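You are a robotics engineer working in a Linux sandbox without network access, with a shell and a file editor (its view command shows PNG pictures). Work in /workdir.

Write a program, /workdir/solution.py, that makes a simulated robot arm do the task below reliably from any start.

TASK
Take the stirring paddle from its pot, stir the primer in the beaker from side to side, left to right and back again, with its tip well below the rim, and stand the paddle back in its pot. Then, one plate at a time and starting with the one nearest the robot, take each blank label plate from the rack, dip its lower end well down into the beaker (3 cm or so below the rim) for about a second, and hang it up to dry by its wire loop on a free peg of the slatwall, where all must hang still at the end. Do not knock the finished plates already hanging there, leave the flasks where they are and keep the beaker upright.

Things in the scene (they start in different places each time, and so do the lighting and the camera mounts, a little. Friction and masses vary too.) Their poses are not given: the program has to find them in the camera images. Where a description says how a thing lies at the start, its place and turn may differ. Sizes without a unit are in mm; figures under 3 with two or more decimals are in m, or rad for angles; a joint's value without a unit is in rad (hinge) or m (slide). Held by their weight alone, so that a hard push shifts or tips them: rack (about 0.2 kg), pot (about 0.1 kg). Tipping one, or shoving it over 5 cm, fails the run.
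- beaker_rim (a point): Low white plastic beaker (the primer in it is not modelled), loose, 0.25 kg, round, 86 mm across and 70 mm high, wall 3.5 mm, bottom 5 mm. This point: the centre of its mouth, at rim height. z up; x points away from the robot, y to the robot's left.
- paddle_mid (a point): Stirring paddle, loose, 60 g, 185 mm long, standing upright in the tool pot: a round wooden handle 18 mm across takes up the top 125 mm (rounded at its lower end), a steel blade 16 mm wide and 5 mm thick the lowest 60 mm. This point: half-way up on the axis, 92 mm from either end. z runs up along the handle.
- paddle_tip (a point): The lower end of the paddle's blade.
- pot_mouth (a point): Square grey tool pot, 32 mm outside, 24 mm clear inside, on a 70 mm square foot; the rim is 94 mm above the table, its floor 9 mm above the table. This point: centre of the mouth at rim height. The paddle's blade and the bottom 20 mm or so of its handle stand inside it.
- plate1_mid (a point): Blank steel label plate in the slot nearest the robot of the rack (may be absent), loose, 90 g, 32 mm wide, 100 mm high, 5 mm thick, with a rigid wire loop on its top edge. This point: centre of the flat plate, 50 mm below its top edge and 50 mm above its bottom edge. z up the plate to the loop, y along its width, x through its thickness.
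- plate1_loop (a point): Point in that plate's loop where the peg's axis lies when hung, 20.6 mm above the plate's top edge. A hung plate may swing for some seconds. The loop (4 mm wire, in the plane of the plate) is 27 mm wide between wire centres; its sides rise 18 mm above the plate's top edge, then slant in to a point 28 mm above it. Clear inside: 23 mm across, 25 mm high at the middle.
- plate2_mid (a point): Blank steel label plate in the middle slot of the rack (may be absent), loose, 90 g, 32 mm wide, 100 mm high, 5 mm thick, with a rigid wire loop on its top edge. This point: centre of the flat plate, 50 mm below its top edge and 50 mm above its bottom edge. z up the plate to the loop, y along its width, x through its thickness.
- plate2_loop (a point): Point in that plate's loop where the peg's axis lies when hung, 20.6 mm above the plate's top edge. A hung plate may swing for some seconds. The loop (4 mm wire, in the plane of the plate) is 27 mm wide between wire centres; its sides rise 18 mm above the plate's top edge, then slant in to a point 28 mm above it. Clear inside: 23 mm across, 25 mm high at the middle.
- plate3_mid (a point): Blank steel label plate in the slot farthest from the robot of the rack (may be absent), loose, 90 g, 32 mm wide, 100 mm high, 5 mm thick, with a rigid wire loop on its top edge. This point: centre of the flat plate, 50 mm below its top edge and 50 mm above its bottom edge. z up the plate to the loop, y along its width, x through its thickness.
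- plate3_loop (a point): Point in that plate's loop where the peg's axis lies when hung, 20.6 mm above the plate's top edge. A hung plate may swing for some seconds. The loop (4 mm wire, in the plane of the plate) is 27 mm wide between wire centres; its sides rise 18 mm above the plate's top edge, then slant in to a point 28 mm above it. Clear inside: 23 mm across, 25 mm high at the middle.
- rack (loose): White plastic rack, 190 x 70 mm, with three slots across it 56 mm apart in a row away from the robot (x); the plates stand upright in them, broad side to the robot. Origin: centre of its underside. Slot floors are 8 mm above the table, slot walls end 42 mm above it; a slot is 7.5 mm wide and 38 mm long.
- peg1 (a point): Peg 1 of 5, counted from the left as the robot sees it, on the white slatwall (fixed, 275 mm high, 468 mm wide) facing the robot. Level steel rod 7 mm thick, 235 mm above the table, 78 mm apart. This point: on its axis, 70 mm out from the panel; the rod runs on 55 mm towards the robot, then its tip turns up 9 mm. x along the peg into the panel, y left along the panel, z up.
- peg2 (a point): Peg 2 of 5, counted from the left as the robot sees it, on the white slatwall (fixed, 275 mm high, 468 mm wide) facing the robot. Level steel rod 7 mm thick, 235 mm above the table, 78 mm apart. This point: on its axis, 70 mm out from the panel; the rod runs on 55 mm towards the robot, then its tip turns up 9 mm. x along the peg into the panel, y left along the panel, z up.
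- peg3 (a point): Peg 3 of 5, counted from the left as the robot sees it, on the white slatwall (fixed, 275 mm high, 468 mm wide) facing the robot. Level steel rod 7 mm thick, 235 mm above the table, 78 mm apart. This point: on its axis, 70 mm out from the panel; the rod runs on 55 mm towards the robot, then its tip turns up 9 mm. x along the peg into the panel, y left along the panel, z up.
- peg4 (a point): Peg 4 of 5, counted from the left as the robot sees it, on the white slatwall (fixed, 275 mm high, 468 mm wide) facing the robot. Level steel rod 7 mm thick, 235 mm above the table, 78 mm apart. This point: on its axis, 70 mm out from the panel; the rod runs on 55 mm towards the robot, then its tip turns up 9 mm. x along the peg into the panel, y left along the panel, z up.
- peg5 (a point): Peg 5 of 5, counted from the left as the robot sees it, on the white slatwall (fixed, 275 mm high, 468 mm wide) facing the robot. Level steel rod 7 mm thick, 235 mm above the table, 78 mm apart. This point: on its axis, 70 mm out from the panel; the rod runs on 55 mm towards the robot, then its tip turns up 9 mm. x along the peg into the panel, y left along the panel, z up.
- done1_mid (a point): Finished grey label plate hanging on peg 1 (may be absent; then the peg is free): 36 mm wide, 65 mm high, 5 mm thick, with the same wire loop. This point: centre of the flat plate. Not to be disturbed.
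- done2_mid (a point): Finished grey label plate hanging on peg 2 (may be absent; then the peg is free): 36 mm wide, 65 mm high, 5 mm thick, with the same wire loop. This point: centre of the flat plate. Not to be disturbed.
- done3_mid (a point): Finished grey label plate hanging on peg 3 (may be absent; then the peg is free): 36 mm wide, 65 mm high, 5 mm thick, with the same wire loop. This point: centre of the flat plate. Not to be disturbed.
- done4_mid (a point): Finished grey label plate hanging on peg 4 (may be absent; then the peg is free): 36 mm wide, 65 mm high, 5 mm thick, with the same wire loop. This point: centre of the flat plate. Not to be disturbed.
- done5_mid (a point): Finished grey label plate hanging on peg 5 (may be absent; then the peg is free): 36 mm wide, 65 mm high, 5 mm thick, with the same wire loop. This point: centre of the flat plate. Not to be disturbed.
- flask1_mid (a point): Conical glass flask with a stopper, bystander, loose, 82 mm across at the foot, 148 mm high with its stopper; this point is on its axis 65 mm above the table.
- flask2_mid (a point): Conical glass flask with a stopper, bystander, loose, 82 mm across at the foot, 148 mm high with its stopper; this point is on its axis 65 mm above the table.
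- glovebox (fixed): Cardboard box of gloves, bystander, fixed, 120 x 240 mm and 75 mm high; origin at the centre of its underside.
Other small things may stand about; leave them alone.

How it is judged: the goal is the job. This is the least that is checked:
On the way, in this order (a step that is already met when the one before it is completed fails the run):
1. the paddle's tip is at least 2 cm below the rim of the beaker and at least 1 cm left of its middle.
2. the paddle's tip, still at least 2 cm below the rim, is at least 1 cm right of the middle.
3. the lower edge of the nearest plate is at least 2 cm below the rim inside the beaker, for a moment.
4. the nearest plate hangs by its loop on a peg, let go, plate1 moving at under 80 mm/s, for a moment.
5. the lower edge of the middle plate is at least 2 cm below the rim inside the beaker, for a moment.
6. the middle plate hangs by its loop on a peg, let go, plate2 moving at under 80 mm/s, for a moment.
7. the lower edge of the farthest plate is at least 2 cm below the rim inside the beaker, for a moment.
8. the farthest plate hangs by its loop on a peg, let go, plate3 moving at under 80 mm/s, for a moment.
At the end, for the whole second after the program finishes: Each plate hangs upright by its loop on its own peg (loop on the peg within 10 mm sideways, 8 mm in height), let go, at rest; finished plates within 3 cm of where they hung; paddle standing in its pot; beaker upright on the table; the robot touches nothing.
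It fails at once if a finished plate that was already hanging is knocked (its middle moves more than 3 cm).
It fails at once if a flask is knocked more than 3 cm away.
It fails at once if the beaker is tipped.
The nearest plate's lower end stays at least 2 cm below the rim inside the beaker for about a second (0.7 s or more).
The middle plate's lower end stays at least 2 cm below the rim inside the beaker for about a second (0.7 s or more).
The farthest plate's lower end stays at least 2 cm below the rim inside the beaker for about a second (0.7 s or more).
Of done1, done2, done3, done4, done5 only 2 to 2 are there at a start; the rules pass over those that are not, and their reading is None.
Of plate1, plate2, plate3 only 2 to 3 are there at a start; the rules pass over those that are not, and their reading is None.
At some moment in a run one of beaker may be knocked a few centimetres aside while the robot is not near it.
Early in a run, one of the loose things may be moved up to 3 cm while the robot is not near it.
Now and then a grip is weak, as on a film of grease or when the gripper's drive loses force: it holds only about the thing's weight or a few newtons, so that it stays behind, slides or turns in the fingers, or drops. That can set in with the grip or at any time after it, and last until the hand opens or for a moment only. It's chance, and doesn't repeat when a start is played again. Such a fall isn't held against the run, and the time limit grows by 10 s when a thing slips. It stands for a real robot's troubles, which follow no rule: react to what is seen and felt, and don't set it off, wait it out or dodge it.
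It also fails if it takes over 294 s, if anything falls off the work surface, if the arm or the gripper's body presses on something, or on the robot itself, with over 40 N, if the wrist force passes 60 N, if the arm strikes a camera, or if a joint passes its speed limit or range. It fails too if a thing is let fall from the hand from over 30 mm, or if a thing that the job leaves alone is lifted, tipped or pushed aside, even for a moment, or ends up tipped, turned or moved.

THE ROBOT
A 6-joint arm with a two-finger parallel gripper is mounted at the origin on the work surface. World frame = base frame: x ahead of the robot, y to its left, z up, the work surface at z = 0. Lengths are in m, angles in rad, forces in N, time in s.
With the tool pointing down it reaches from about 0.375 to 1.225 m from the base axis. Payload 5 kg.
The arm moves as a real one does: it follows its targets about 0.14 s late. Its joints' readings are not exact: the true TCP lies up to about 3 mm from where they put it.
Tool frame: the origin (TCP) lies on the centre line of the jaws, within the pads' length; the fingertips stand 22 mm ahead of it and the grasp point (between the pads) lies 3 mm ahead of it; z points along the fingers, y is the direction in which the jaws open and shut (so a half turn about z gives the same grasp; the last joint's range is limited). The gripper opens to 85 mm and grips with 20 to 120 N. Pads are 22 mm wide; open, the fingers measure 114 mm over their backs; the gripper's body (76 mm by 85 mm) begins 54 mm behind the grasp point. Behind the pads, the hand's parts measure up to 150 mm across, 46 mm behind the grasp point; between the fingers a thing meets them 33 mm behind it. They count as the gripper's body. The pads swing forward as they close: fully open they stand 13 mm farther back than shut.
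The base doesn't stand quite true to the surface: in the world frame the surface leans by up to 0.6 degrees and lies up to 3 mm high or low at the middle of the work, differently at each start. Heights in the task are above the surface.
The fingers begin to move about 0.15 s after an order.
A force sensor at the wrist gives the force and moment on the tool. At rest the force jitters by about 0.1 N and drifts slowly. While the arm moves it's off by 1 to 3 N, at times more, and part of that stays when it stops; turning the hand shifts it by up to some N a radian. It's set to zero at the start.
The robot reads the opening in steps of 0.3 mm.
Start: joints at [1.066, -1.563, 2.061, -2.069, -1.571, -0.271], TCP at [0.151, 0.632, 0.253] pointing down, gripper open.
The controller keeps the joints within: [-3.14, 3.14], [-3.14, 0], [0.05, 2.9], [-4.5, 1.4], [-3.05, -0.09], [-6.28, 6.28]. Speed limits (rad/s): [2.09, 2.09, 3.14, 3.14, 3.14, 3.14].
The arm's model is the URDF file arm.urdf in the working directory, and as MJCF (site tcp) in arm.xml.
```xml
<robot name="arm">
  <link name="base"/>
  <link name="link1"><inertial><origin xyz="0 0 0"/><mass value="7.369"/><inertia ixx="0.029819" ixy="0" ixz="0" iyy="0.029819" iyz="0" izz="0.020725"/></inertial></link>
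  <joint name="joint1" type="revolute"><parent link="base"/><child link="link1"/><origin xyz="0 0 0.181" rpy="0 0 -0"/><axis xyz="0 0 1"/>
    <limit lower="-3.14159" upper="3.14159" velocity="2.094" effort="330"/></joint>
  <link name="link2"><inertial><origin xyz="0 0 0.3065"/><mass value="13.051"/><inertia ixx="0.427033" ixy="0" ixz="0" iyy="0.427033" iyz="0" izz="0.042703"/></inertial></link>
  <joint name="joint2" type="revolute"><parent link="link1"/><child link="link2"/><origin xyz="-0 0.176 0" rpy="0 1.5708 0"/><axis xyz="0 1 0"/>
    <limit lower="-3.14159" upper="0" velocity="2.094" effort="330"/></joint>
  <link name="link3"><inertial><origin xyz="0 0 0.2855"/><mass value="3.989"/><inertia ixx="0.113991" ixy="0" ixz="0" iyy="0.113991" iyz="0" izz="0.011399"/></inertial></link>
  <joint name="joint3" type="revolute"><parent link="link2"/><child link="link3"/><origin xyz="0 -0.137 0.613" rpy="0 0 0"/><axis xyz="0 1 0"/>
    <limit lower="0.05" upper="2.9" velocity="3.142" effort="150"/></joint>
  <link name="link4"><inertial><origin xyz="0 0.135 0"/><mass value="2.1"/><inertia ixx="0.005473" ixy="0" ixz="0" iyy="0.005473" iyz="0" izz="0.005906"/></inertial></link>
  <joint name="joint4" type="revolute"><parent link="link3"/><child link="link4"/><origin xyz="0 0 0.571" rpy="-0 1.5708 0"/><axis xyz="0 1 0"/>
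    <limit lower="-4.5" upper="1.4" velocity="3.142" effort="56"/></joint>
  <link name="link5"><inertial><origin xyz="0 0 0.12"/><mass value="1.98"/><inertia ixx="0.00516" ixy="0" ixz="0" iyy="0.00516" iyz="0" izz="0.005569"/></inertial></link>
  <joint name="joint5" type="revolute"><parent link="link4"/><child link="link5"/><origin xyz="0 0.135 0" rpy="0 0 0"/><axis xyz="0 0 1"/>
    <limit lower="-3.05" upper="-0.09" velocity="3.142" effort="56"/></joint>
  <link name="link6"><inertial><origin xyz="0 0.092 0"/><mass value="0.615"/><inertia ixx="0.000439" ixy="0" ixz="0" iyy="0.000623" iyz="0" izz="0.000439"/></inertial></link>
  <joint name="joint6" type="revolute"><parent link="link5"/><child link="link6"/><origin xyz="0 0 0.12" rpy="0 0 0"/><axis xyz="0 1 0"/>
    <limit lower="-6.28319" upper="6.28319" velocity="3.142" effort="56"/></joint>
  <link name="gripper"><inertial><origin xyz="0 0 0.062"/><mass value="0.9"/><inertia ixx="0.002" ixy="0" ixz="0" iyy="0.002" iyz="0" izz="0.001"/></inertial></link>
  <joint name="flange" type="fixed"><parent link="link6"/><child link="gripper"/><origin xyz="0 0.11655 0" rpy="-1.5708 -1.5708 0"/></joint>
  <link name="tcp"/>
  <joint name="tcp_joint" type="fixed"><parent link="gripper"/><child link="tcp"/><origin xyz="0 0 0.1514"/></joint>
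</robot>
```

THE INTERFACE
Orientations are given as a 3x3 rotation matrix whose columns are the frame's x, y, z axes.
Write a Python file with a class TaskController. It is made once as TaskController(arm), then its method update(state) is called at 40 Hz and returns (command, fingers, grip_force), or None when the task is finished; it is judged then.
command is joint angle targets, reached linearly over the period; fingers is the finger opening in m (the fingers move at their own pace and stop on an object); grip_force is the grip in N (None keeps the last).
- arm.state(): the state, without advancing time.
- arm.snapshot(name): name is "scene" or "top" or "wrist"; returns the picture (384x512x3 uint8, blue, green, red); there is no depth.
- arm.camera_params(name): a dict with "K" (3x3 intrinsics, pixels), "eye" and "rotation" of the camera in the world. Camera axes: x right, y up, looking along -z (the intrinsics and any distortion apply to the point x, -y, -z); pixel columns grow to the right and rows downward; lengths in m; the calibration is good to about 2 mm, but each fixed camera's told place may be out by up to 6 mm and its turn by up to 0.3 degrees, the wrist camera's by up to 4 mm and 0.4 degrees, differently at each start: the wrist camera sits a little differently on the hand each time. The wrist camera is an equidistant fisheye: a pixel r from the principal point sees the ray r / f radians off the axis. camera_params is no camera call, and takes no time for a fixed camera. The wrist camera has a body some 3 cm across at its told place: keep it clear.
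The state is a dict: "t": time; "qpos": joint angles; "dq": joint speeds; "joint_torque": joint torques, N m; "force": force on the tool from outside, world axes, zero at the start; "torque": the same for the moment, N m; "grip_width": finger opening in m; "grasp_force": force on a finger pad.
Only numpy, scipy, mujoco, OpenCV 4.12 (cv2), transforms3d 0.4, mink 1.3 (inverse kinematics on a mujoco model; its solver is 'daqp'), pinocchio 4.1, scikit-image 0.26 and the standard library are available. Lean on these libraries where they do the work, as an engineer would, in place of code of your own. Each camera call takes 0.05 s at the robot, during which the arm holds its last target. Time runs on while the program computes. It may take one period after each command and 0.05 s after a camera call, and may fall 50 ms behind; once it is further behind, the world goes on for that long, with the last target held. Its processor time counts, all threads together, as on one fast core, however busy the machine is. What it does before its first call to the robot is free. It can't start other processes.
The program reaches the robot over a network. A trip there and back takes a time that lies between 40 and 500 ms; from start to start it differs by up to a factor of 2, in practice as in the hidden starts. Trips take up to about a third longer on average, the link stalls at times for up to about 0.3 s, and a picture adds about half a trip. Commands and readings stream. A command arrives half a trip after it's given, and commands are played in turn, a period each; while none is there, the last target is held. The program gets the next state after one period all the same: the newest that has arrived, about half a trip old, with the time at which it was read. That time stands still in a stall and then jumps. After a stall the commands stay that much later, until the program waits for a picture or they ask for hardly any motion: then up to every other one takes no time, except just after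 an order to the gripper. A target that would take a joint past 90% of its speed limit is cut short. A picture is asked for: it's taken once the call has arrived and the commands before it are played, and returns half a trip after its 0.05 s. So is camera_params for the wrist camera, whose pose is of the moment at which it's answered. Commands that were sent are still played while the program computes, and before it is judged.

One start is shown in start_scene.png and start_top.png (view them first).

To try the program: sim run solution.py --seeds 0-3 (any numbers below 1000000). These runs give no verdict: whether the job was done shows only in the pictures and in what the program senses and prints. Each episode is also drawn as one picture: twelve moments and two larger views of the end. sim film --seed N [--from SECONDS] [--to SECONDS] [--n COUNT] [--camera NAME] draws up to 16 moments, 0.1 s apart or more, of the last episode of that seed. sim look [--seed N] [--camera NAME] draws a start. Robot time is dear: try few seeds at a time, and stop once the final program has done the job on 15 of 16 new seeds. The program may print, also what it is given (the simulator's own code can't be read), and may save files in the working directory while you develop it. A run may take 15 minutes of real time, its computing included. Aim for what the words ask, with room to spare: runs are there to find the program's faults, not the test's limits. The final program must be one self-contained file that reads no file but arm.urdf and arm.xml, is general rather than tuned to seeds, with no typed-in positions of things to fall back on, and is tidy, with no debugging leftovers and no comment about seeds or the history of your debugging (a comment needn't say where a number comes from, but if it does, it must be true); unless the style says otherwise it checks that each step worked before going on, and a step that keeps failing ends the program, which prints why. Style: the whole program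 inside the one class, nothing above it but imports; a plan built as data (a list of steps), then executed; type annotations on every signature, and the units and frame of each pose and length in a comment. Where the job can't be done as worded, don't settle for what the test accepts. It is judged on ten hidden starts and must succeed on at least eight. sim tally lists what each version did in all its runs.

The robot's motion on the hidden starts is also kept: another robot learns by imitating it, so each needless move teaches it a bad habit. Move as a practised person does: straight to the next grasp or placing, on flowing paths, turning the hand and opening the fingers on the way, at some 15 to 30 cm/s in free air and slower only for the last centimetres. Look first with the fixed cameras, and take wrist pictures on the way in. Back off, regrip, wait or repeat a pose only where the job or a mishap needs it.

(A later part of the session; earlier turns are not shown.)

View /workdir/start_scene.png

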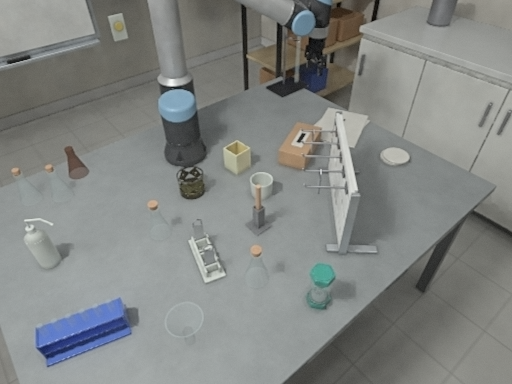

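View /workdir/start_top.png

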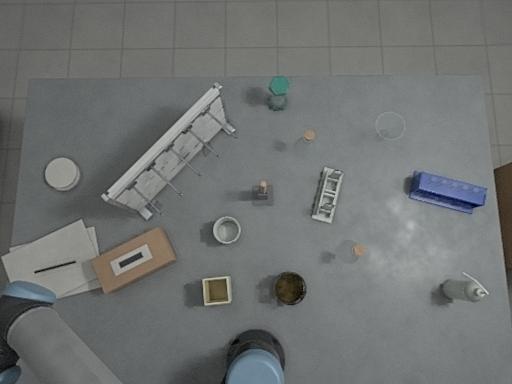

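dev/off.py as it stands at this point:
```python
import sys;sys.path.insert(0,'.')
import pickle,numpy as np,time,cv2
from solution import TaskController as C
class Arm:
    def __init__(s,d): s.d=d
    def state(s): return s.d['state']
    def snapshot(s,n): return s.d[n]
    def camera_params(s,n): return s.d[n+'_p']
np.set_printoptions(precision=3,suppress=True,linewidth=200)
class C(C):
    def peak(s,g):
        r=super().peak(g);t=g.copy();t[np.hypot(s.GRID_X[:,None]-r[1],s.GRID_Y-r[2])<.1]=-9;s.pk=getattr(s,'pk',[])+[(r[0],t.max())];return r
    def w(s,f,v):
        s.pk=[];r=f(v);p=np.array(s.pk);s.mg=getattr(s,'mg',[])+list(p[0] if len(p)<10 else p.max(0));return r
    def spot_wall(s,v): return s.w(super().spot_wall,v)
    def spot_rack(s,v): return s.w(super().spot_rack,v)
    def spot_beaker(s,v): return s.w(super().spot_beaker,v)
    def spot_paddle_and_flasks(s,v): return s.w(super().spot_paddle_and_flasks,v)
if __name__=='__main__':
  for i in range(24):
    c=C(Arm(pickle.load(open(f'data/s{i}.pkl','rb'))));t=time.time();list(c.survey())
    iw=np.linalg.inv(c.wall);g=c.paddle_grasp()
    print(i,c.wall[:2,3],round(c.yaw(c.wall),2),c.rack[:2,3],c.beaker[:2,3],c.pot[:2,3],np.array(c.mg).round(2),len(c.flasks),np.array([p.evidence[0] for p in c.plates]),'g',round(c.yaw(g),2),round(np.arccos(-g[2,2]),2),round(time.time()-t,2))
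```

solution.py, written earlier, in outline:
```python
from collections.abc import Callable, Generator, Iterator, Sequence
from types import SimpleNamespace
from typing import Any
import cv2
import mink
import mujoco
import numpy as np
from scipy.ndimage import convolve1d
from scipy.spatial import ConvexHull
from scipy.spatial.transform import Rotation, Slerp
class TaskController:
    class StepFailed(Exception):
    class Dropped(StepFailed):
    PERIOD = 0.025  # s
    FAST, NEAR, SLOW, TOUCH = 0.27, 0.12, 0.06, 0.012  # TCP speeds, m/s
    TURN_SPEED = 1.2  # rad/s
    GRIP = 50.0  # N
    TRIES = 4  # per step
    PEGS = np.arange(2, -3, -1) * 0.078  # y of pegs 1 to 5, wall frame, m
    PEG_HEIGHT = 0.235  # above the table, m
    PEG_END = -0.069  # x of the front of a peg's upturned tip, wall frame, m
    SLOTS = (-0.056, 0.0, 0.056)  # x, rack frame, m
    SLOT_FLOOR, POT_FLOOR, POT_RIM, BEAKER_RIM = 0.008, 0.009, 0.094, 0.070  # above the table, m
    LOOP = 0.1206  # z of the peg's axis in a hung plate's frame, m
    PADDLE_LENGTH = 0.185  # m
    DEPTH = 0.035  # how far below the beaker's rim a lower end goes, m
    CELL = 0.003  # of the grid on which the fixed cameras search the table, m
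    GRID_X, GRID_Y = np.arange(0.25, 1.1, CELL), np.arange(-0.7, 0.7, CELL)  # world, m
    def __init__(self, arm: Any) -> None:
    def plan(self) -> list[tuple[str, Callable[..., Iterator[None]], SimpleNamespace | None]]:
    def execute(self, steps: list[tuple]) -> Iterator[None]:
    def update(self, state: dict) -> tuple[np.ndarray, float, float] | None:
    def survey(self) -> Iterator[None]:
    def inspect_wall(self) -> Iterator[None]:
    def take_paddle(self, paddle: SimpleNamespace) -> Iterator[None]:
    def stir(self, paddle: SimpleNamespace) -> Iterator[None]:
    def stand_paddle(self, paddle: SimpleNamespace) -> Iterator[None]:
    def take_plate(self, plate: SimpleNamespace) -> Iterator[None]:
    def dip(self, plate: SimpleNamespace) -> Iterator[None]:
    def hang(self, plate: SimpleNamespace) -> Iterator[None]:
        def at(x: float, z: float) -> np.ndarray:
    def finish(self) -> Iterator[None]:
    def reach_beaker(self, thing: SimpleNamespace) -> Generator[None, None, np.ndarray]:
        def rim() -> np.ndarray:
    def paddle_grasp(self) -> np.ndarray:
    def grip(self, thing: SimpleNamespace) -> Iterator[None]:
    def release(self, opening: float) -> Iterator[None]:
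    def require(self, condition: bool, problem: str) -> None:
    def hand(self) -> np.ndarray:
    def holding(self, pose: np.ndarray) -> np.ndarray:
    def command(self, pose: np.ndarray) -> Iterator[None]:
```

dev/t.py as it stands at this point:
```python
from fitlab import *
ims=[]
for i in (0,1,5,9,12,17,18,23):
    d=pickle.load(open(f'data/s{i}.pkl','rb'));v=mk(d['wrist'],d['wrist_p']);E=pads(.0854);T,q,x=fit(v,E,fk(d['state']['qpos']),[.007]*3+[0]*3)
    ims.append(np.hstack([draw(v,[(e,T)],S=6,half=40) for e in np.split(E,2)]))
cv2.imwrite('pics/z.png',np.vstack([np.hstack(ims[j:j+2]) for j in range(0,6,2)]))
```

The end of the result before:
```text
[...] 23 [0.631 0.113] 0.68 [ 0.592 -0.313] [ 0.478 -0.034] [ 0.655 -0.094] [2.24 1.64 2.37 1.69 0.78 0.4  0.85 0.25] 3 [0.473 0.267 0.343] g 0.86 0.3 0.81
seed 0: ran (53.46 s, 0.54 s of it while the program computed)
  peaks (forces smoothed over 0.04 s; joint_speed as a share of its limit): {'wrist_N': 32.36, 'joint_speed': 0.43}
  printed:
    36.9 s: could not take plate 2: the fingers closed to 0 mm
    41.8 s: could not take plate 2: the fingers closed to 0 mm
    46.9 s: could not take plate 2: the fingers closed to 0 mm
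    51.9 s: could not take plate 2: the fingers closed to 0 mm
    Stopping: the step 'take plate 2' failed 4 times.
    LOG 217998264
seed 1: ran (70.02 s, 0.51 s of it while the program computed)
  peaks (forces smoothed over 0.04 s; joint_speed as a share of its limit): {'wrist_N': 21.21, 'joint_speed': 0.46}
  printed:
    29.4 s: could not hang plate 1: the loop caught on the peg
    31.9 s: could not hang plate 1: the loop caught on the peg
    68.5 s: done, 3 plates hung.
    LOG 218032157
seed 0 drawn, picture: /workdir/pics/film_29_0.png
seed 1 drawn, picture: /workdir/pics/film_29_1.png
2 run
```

```bash
cd /workdir; cat > dev/an.py <<'E'
import sys;sys.path.insert(0,'.');sys.path.insert(0,'dev')
import pickle,numpy as np,cv2
from off import Arm,C
from solution import TaskController as C0
from scipy.spatial.transform import Rotation as R
c=C0(Arm(pickle.load(open('data/s0.pkl','rb'))))
def load(n): return pickle.load(open(f'data/run_{n}.pkl','rb'))
def V(v): return c.view(v['image'],v['K'],v['pose'],v['hand'])
def d6(a,b):
    D=np.linalg.inv(a)@b;return np.r_[D[:3,3]*1e3,np.degrees(R.from_matrix(D[:3,:3]).as_rotvec())].round(1)
def over(im,vv,E,T,S=1,col=(0,0,255)):
    for p in c.lay_edges(vv,E,T)[0]:
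        x,y=np.rint((p+.5)*S-.5).astype(int)
        if 0<=x<im.shape[1] and 0<=y<im.shape[0]: im[y:y+(S+1)//2,x:x+(S+1)//2]=col
def plot(L,t0=0,t1=999,out='pics/p.png'):
    T=np.array(L['trace']);T=T[(T[:,0]>=t0)&(T[:,0]<=t1)];t=T[:,0];W=1900;rows=[]
    sp=np.r_[0,np.linalg.norm(np.diff(T[:,4:7],axis=0),axis=1)*40]
    for nm,Y in(('z,zcmd',T[:,[3,6]]),('speed',sp[:,None]),('force',T[:,7:10]),('width',T[:,[10,12]]),('grasp',T[:,11:12])):
        im=np.full((200,W,3),255,np.uint8);lo,hi=Y.min(),Y.max()+1e-9;X=(t-t[0])/(t[-1]-t[0])*(W-1)
        for s in np.arange(np.ceil(t[0]),t[-1],1 if t[-1]-t[0]<25 else 5):
            x=int((s-t[0])/(t[-1]-t[0])*W);cv2.line(im,(x,0),(x,200),(220,220,220));cv2.putText(im,'%d'%s,(x,195),0,.4,0)
        for y,col in zip(Y.T,((0,0,255),(0,150,0),(255,0,0))): cv2.polylines(im,[np.c_[X,190-(y-lo)/(hi-lo)*180].astype(np.int32)],False,col)
        cv2.putText(im,f'{nm} {lo:.3f}..{hi:.3f}',(5,15),0,.5,0);rows.append(im)
    cv2.imwrite(out,np.vstack(rows))
if __name__=='__main__':
    L=load(sys.argv[1]);t0,t1=map(float,sys.argv[2:4]) if len(sys.argv)>2 else(0,999);ims=[]
    for i,v in enumerate(L['views']):
        if not t0<=v['t']<=t1: continue
        vv=V(v);im=v['image'].copy()
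        for f in L['fits']:
            if f['view']==i:
                over(im,vv,f['edges'],f['pose']);pv=c.pose(z=f['k'].get('pivot',0));print(i,'%.1f'%v['t'],v['step'][:13],f['name'],round(f['score'],2),d6(f['guess']@pv,f['pose']@pv),(f['pose'][:3,3]*1e3).round(1))
        cv2.putText(im,'%d %.1f %s'%(i,v['t'],v['step']),(5,378),0,.5,(0,255,255))
        if v['hand'] is not None and i>2 or len(sys.argv)>2: ims.append(im)
    ims=ims[:20]
    while len(ims)%4: ims.append(ims[0]*0)
    cv2.imwrite('pics/z.png',np.vstack([np.hstack(ims[j:j+4]) for j in range(0,len(ims),4)]));plot(L,t0,t1)
E
python dev/an.py 217998264 | head -50;  python dev/an.py 218032157
```

View /workdir/pics/z.png

View /workdir/pics/p.png

```text
1 0.0 survey the ta racked 0.41 [-11.8  -3.5   2.1  -0.   -0.3  -0. ] [ 512.4 -235.2   10.1]
1 0.0 survey the ta racked -0.08 [-1.2  4.   0.6 -0.  -0.  -0. ] [ 578.6 -225.1    8.6]
1 0.0 survey the ta racked 0.26 [-9.8  1.5  2.  -0.  -0.4  0. ] [ 626.1 -225.7   10. ]
2 0.4 survey the ta pads 0.85 [-3.6  3.  -0.9  0.  -0.  -0. ] [152.7 628.1 254.3]
3 4.0 find the free pegs 0.49 [10.6  0.9  4.9  0.1 -0.   0.1] [630.  210.  239.9]
3 4.0 find the free finished 0.09 [-17.2  -0.6  -2.    0.    0.   -7.1] [535.7 333.6 238.2]
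3 4.0 find the free finished 0.07 [-26.   -0.4   0.1  -0.    0.    1.7] [574.9 265.9 240.2]
3 4.0 find the free finished 0.36 [ 2.4  0.2  0.  -0.   0.  -8.4] [643.8 220.5 240. ]
3 4.0 find the free finished 0.5 [ 0.6 -0.2  0.  -0.   0.   8.5] [689.1 156.5 239.9]
3 4.0 find the free finished 0.03 [-21.8   0.2  -0.5  -0.    0.    4.1] [717.2  80.8 239.2]
4 5.6 take the padd handle top 0.87 [ 5.3 -1.  -1.6  0.   0.   0. ] [582.3 -35.3   7.4]
4 5.6 take the padd pot 0.34 [-0.2  0.9  0.7  0.   0.   8.2] [582.  -34.4  -0.9]
5 8.9 stir paddle 0.71 [-0.9  0.   0.9 -0.  -0.5 -0. ] [469.8 -25.  105.9]
5 8.9 stir beaker 0.68 [ 6.7 -3.   5.4  0.   0.   0. ] [475.7 -28.   75.4]
6 13.2 stand the pad paddle 0.73 [-2.   0.  -0.5 -0.  -1.2 -0. ] [563.3 -33.3 117.6]
6 13.2 stand the pad pot 0.57 [ 0.8  0.6  0.3  0.   0.  -0. ] [582.7 -33.7  -0.6]
7 18.4 take plate 1 rack 0.74 [-3.   0.9 -0.2  0.   0.   2.7] [ 576.9 -228.2   -0.2]
7 18.4 take plate 1 racked 0.53 [ 0.5 -1.7 -0.  -0.  -0.9  0. ] [ 521.8 -234.7    7.8]
7 18.4 take plate 1 racked 0.29 [-1.5 -3.5  0.1  0.   5.7 -0. ] [ 575.8 -231.9    8. ]
7 18.4 take plate 1 racked 0.28 [-0.2 -3.7  0.1  0.   0.1 -0. ] [ 632.8 -227.1    8. ]
8 22.5 dip plate 1 plate 0.6 [ 0.5  0.   1.5  0.   0.4 -0. ] [475.3 -28.  105.6]
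8 22.5 dip plate 1 beaker 0.64 [ 0.1 -0.3  7.3  0.   0.   0. ] [475.7 -28.3  76.3]
9 26.5 hang plate 1 pegs 0.64 [ 0.2 -1.   0.2  0.1 -0.   0.5] [630.7 209.3 240.1]
9 26.5 hang plate 1 plate 0.52 [ 0.1 -0.   0.9  0.   0.3 -0. ] [651.5  32.2 139.9]
10 30.6 hang plate 1 plate 0.65 [ 0.7  0.1  2.3  0.4 -0.4 -0. ] [722.2  84.7 117.6]
11 33.3 take plate 2 rack 0.8 [-0.1  0.2  0.8  0.   0.   0. ] [ 576.8 -228.     0.6]
11 33.3 take plate 2 racked 0.38 [-0.1 -3.6 -0.   0.  -1.   0. ] [ 577.  -231.6    8.5]
11 33.3 take plate 2 racked 0.42 [ 1.3 -3.3  0.1  0.  -0.6 -0. ] [ 634.1 -226.4    8.7]
12 38.3 take plate 2 rack 0.79 [-0.1  0.5  0.1  0.   0.  -0. ] [ 576.7 -227.5    0.7]
12 38.3 take plate 2 racked 0.39 [-0.3 -3.7 -0.1  0.  -1.1  0. ] [ 576.7 -231.3    8.6]
12 38.3 take plate 2 racked 0.43 [ 1.  -2.7 -0.   0.  -0.4  0. ] [ 633.7 -225.3    8.7]
13 43.1 take plate 2 rack 0.78 [-0. -0. -0.  0.  0.  0.] [ 576.6 -227.6    0.7]
13 43.1 take plate 2 racked 0.37 [-0.2 -3.5 -0.1  0.  -1.1  0. ] [ 576.8 -231.1    8.6]
13 43.1 take plate 2 racked 0.37 [ 1.1 -2.6  0.   0.  -0.5  0. ] [ 633.8 -225.2    8.7]
14 48.2 take plate 2 rack 0.78 [-0.  -0.1 -0.1  0.   0.   0. ] [ 576.6 -227.6    0.6]
14 48.2 take plate 2 racked 0.38 [-0.3 -3.7 -0.1 -0.  -1.3 -0. ] [ 576.7 -231.3    8.5]
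14 48.2 take plate 2 racked 0.36 [ 1.2 -2.6  0.  -0.  -0.5  0. ] [ 633.8 -225.2    8.7]
1 0.0 survey the ta racked 0.36 [  3.1 -10.8  -1.9   0.    0.3   0. ] [ 492.4 -369.5    6.1]
1 0.0 survey the ta racked 0.29 [ 3.2 -8.4 -1.8 -0.   0.4 -0. ] [ 546.2 -353.4    6.2]
1 0.0 survey the ta racked 0.23 [  7.1 -12.2  -2.5  -0.    0.3   0. ] [ 605.2 -342.3    5.5]
2 0.4 survey the ta pads 0.83 [-3.  -1.3 -1.1 -0.   0.   0. ] [148.7 629.7 254.4]
3 4.1 find the free pegs 0.38 [19.1 -5.3 -1.4  0.1 -0.   0.7] [620.5 205.  233.6]
3 4.1 find the free finished 0.13 [-20.5  -0.5  -1.5  -0.   -0.   -5.6] [498.  300.9 232.3]
3 4.1 find the free finished 0.42 [-14.5   0.1  -0.1   0.   -0.    3.3] [561.1 255.7 233.6]
3 4.1 find the free finished 0.02 [-30.2  -0.2   0.9   0.   -0.    0.3] [610.9 193.3 234.4]
3 4.1 find the free finished 0.43 [-30.2  -0.4   0.1   0.   -0.    3.6] [670.8 142.9 233.5]
3 4.1 find the free finished 0.07 [-28.3   0.2  -0.4  -0.   -0.    1.1] [731.2  94.5 232.9]
4 5.8 take the padd handle top 0.82 [ 2.2  0.2 -2.6  0.   0.  -0. ] [618.2 -15.9   6.4]
4 5.8 take the padd pot 0.3 [-1.6  0.4 -0.   0.   0.  14.1] [616.6 -15.4  -2.6]
5 9.5 stir paddle 0.64 [-3.  -0.  -1.4 -0.  -0.5  0. ] [425.5  92.  103.6]
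5 9.5 stir beaker 0.65 [ 1.2 -2.6  4.1  0.   0.   0. ] [428.2  89.4  74.1]
6 14.1 stand the pad paddle 0.64 [-1.2 -0.  -1.1 -0.   0.2  0. ] [594.5 -14.8 115.3]
6 14.1 stand the pad pot 0.5 [ 0.4  0.3  0.   0.   0.  -0.9] [617.  -15.   -2.6]
7 19.7 take plate 1 rack 0.58 [ 4.8 -9.3 -2.7  0.   0.   1.6] [ 548.  -353.8   -2.7]
7 19.7 take plate 1 racked 0.59 [ 0.  -0.8  0.2  0.  -0.3  0. ] [ 494.4 -369.9    5.5]
7 19.7 take plate 1 racked 0.35 [ 0.8 -2.4 -0.1 -0.   1.3  0. ] [ 549.4 -355.9    5.2]
7 19.7 take plate 1 racked 0.39 [-0.  -1.2  0.2  0.   0.4  0. ] [ 602.1 -339.6    5.5]
8 24.3 dip plate 1 plate 0.59 [-0.7 -0.   0.8  0.   0.2 -0. ] [427.1  89.  103.2]
8 24.3 dip plate 1 beaker 0.6 [0.  0.5 6.1 0.  0.  0. ] [428.2  89.8  73.6]
9 27.8 hang plate 1 pegs 0.53 [-4.   0.7  1.6 -0.2 -0.  -0.3] [617.5 202.4 235.2]
9 27.8 hang plate 1 plate 0.64 [-0.3  0.   1.3 -0.   0.5 -0. ] [562.9 136.9 134.1]
10 30.3 hang plate 1 pegs 0.52 [-0.8  0.1 -0.2 -0.  -0.1 -0.2] [616.8 201.8 235. ]
10 30.3 hang plate 1 plate 0.6 [-0.1 -0.   1.5 -0.   0.3 -0. ] [560.3 134.9 135.9]
11 32.8 hang plate 1 pegs 0.53 [-0.7 -0.4  0.4  0.2 -0.1 -0.4] [616.7 201.  235.4]
11 32.8 hang plate 1 plate 0.61 [-0.3  0.   1.4  0.   0.2 -0. ] [559.6 134.6 135.4]
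12 36.0 hang plate 1 plate 0.57 [ 1.4  0.7  3.  -0.2  1.5 -0. ] [613.2 197.6 113.1]
13 39.2 take plate 2 rack 0.6 [-0.2  0.3  1.9  0.   0.  -0.1] [ 547.8 -353.5   -0.9]
13 39.2 take plate 2 racked 0.42 [ 0.9 -0.9 -0.2 -0.  -0.3 -0. ] [ 548.9 -354.1    7. ]
13 39.2 take plate 2 racked 0.4 [ 2.3 -4.7  0.1  0.  -0.6 -0. ] [ 605.1 -342.1    7.3]
14 44.3 dip plate 2 plate 0.69 [-1.2 -0.  -0.4 -0.   0.5 -0. ] [426.1  89.2 102. ]
14 44.3 dip plate 2 beaker 0.44 [-29.7 -37.7   2.7   0.    0.    0. ] [398.6  52.1  70.1]
15 48.1 hang plate 2 pegs 0.55 [ 0.1  0.7  0.4 -0.6 -0.1  0.4] [616.2 201.6 235.8]
15 48.1 hang plate 2 plate 0.69 [-0.8 -0.  -0.   0.   0.5  0. ] [440.2 235.6 134.2]
16 51.0 hang plate 2 plate 0.64 [-0.   0.1  1.4  0.5  1.9  0. ] [493.4 297.8 113.3]
17 54.7 take plate 3 rack 0.75 [ 0.   0.5  0.2  0.   0.  -0.2] [ 547.6 -353.    -0.6]
17 54.7 take plate 3 racked 0.44 [ 0.2 -0.7 -0.3 -0.   0.   0. ] [ 602.  -338.6    7.1]
18 59.2 dip plate 3 plate 0.55 [-1.1 -0.  -0.8  0.  -0.1  0. ] [397.6  51.8 101.6]
18 59.2 dip plate 3 beaker 0.6 [0.7 0.5 6.  0.  0.  0. ] [399.3  52.5  73.5]
19 63.2 hang plate 3 pegs 0.69 [ 1.9 -0.7 -1.8  0.2  0.1 -0.1] [618.  202.6 234.1]
19 63.2 hang plate 3 plate 0.48 [-0.6 -0.  -0.3  0.   0.2 -0. ] [678.   32.4 135.8]
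20 66.2 hang plate 3 plate 0.58 [1.  0.2 1.5 0.4 1.1 0. ] [733.4  97.8 113.2]
```

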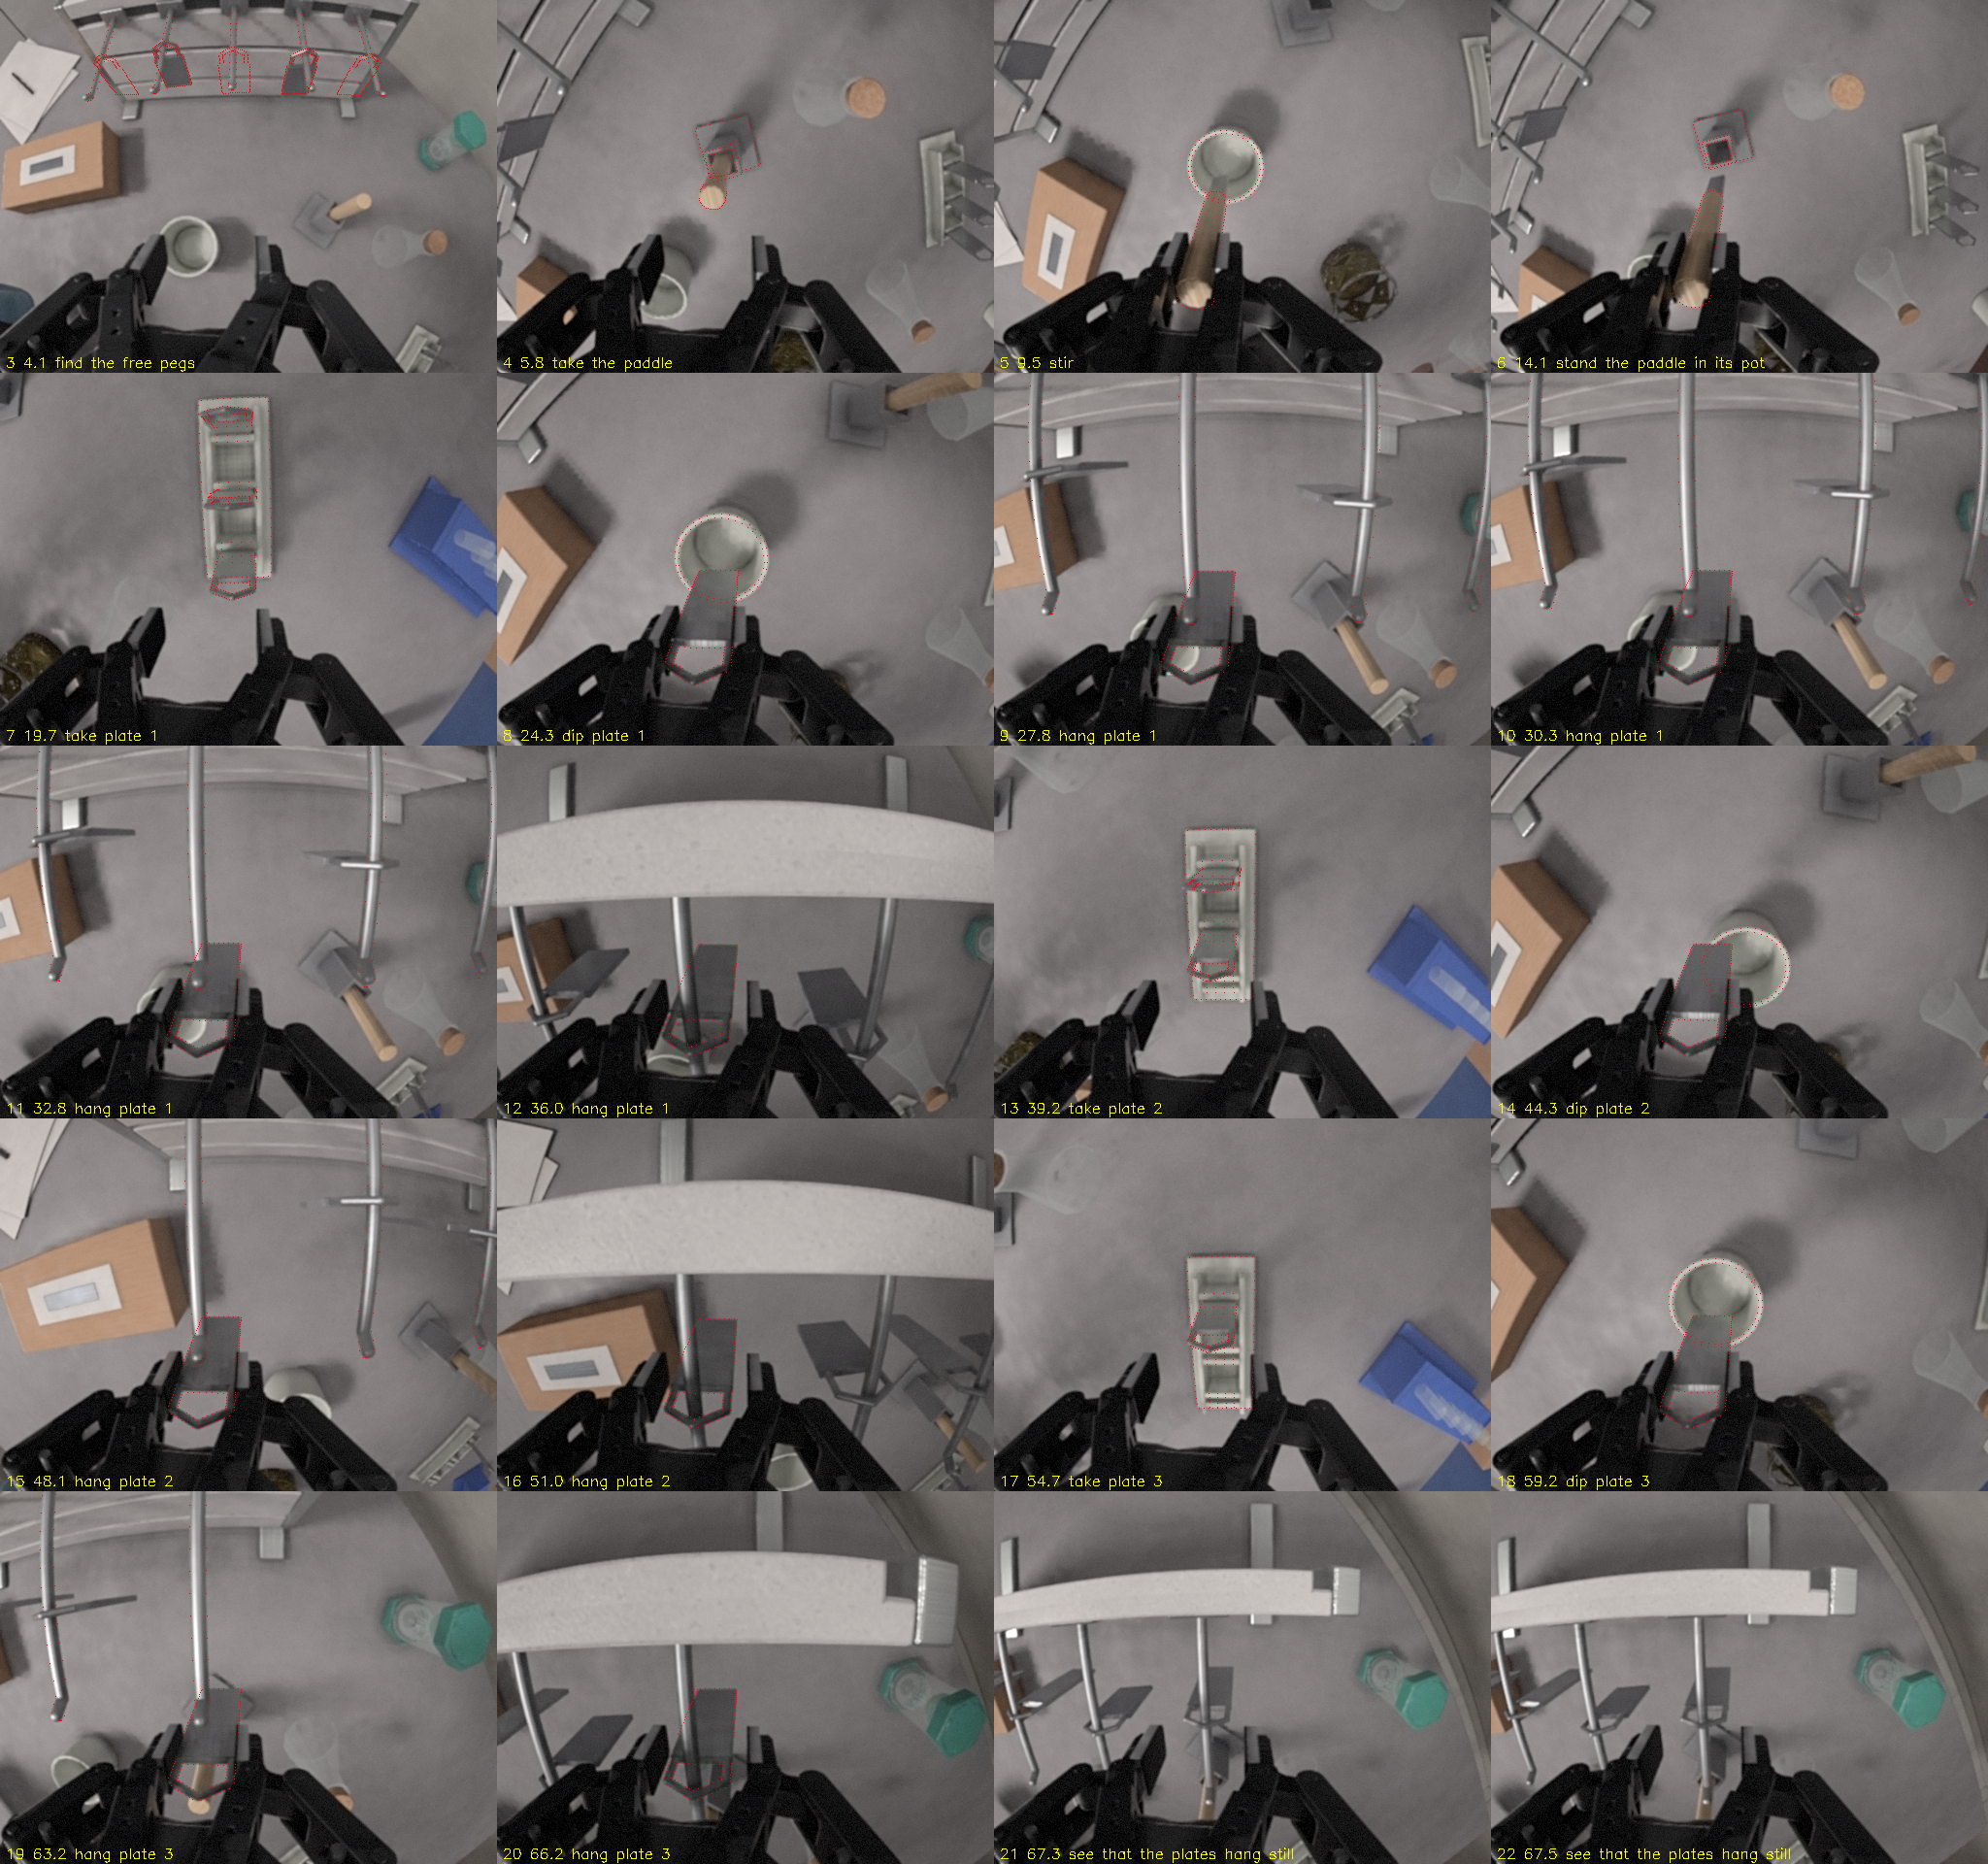

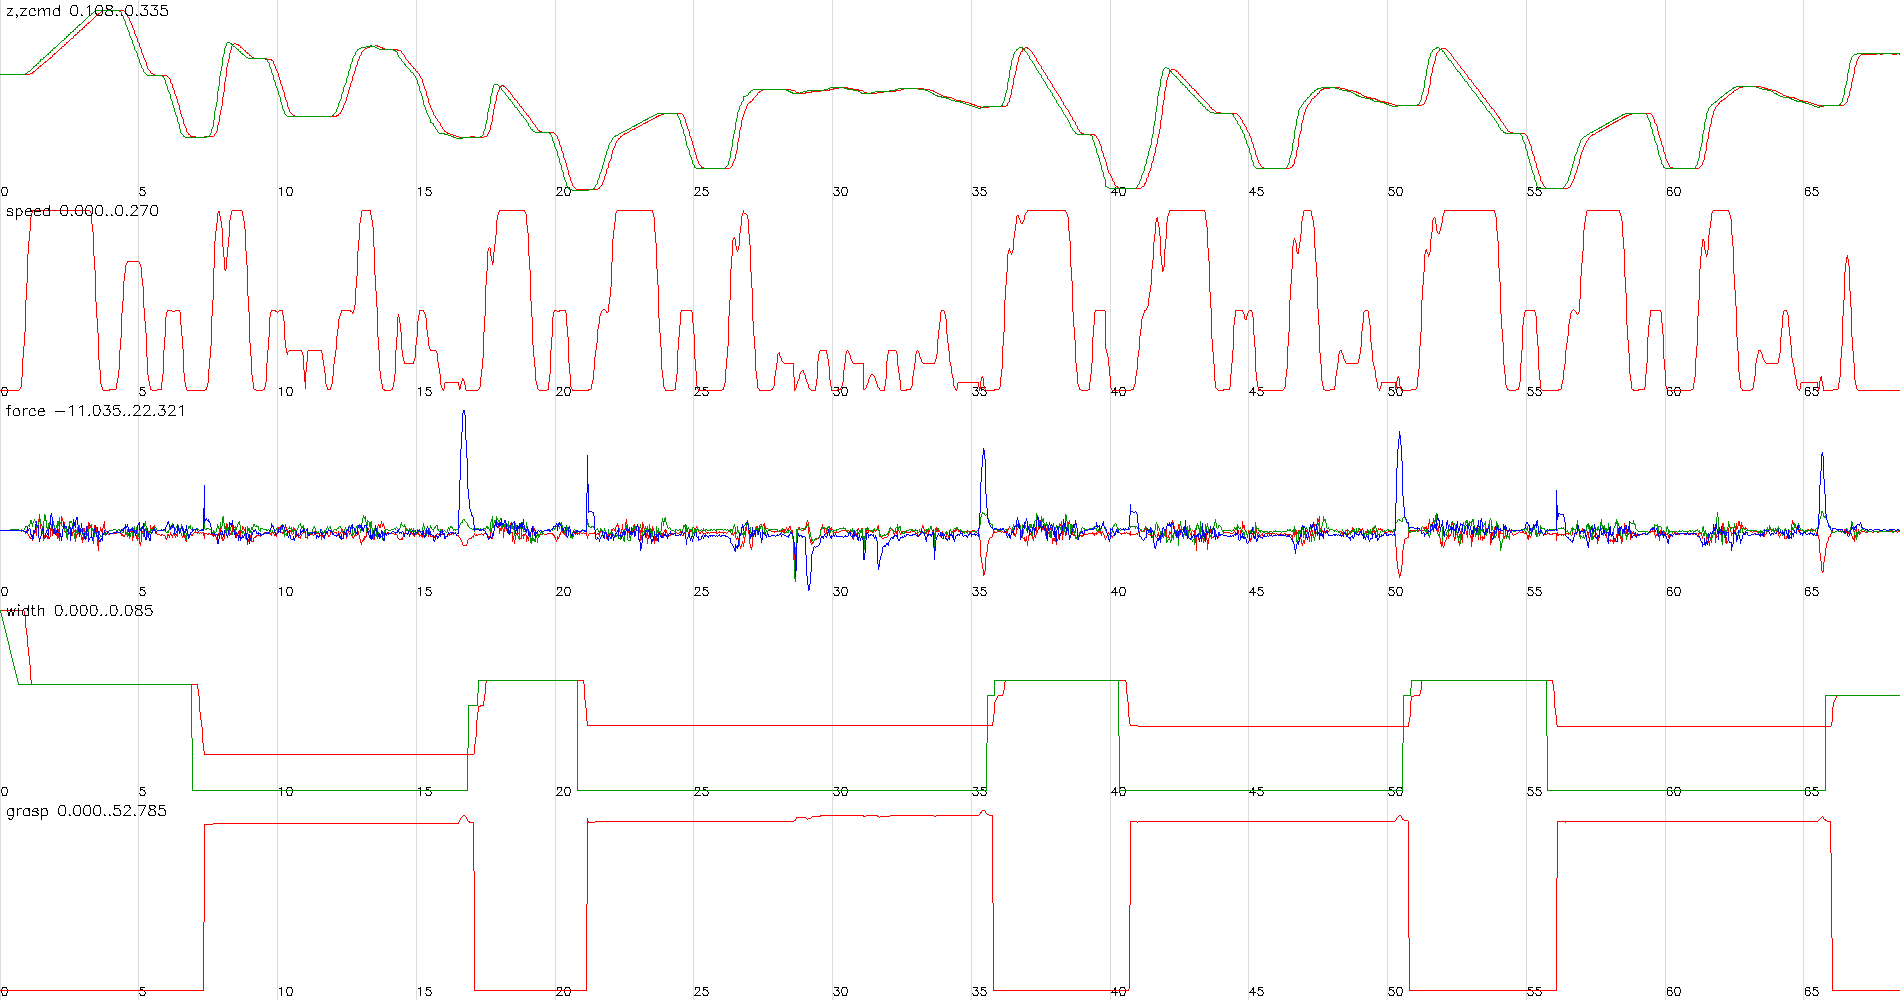

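```bash
cd /workdir; cat > dev/t.py <<'E'
from an import *
A=load(217998264);B=load(218032157)
def crop(L,i,x,y,w,S=5,fits=False):
    v=L['views'][i];im=cv2.resize(cv2.convertScaleAbs(v['image'],alpha=1.3),None,fx=S,fy=S,interpolation=cv2.INTER_CUBIC)
    if fits:
      for f in L['fits']:
        if f['view']==i: over(im,V(v),f['edges'],f['pose'],S)
    return cv2.resize(im[y*S:(y+w)*S,x*S:(x+w)*S],(500,500))
r=[[crop(A,7,130,10,230),crop(A,11,130,70,230),crop(B,7,130,10,230),crop(B,13,130,70,230)],[crop(B,9,20,190,80,fits=1),crop(B,9,330,190,80,fits=1),crop(B,9,160,190,140,fits=1),crop(B,6,160,120,210,fits=1)]]
cv2.imwrite('pics/z.png',np.vstack([np.hstack(x) for x in r]))
ims=[V(v).colour for v in B['views'][-6:]]
print([np.abs(i-ims[0])[180:290,180:260].max().round() for i in ims],[v['t'] for v in B['views'][-6:]])
for v in B['views'][-6:]:
    T,q=c.fit(V(v),c.edges['plate'],B['fits'][-1]['pose'],(.004,.003,.002,.1,.1,.2),pivot=.12);print(q,d6(B['fits'][-1]['pose']@c.pose(z=.12),T@c.pose(z=.12)))
T=np.array(B['trace']);print(T[(T[:,0]>49.4)&(T[:,0]<50.8)][::2][:,[0,3,6,7,8,9,10]]*[1,1e3,1e3,1,1,1,1e3])
E
python dev/t.py
```

View /workdir/pics/z.png

```text
[np.float32(0.0), np.float32(15.0), np.float32(14.0), np.float32(12.0), np.float32(13.0), np.float32(13.0)] [67.2917, 67.5083, 67.7167, 67.9333, 68.15, 68.3667]
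0.5126961469650269 [-0.5  0.6 -0.5  0.3 -0.4  1.9]
0.5112543702125549 [-0.4  0.5 -0.5  0.3 -0.   2.2]
0.509895384311676 [-0.4  0.6 -0.5  0.3 -0.3  1.8]
0.5101391673088074 [-0.4  0.5 -0.5  0.3 -0.3  1.9]
0.5128839015960693 [-0.4  0.6 -0.5  0.3 -0.3  2.1]
0.5185056924819946 [-0.4  0.5 -0.5  0.3 -0.3  2. ]
[[ 49.425 223.775 222.192   0.253  -0.634  -1.465  30.303]
 [ 49.475 223.48  221.327  -0.195  -0.093  -1.47   30.303]
 [ 49.525 223.138 220.337   0.475  -0.196  -0.826  30.303]
 [ 49.575 222.661 219.496  -0.122   0.988  -0.497  30.303]
 [ 49.625 221.992 218.988  -1.197   0.227  -1.008  30.303]
 [ 49.675 221.174 218.797  -0.26   -0.68   -1.835  30.303]
 [ 49.725 220.414 218.768   0.102  -0.67   -1.047  30.303]
 [ 49.775 219.686 218.693   0.353  -0.354  -1.159  30.303]
 [ 49.825 219.189 218.168   0.165   0.016  -0.836  30.303]
 [ 49.875 218.907 217.569  -0.185  -0.207  -0.875  30.303]
 [ 49.925 218.7   216.969  -0.348  -0.087  -0.615  30.303]
 [ 49.975 218.389 216.369  -0.492   0.     -0.626  30.303]
 [ 50.025 217.946 215.769  -0.288   0.253  -0.858  30.303]
 [ 50.075 217.43  215.169  -0.14    0.122  -0.891  30.303]
 [ 50.125 216.87  214.569  -0.341  -0.013  -0.842  30.303]
 [ 50.167 216.383 213.969  -0.106  -0.021  -0.702  30.303]
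 [ 50.225 215.696 213.369   0.049  -0.221  -0.775  30.303]
 [ 50.267 215.2   212.769  -0.023  -0.043  -0.892  30.303]
 [ 50.325 214.55  212.469  -2.389   1.143   3.548  30.303]
 [ 50.367 214.238 212.805  -4.78    1.511   9.236  30.303]
 [ 50.425 213.936 213.77   -7.578   1.939  16.249  30.303]
 [ 50.475 213.823 214.474  -8.714   1.874  18.311  30.303]
 [ 50.525 213.873 214.55   -7.31    1.742  14.566  30.303]
 [ 50.575 214.039 214.55   -4.512   2.29    7.716  30.303]
 [ 50.625 214.254 214.55   -2.24    2.593   3.832  30.303]
 [ 50.675 214.413 214.55   -1.536   2.135   2.15   30.303]
 [ 50.725 214.517 214.55   -1.492   1.485   1.931  30.303]
 [ 50.767 214.547 214.55   -1.26    1.409   1.408  30.303]]
```

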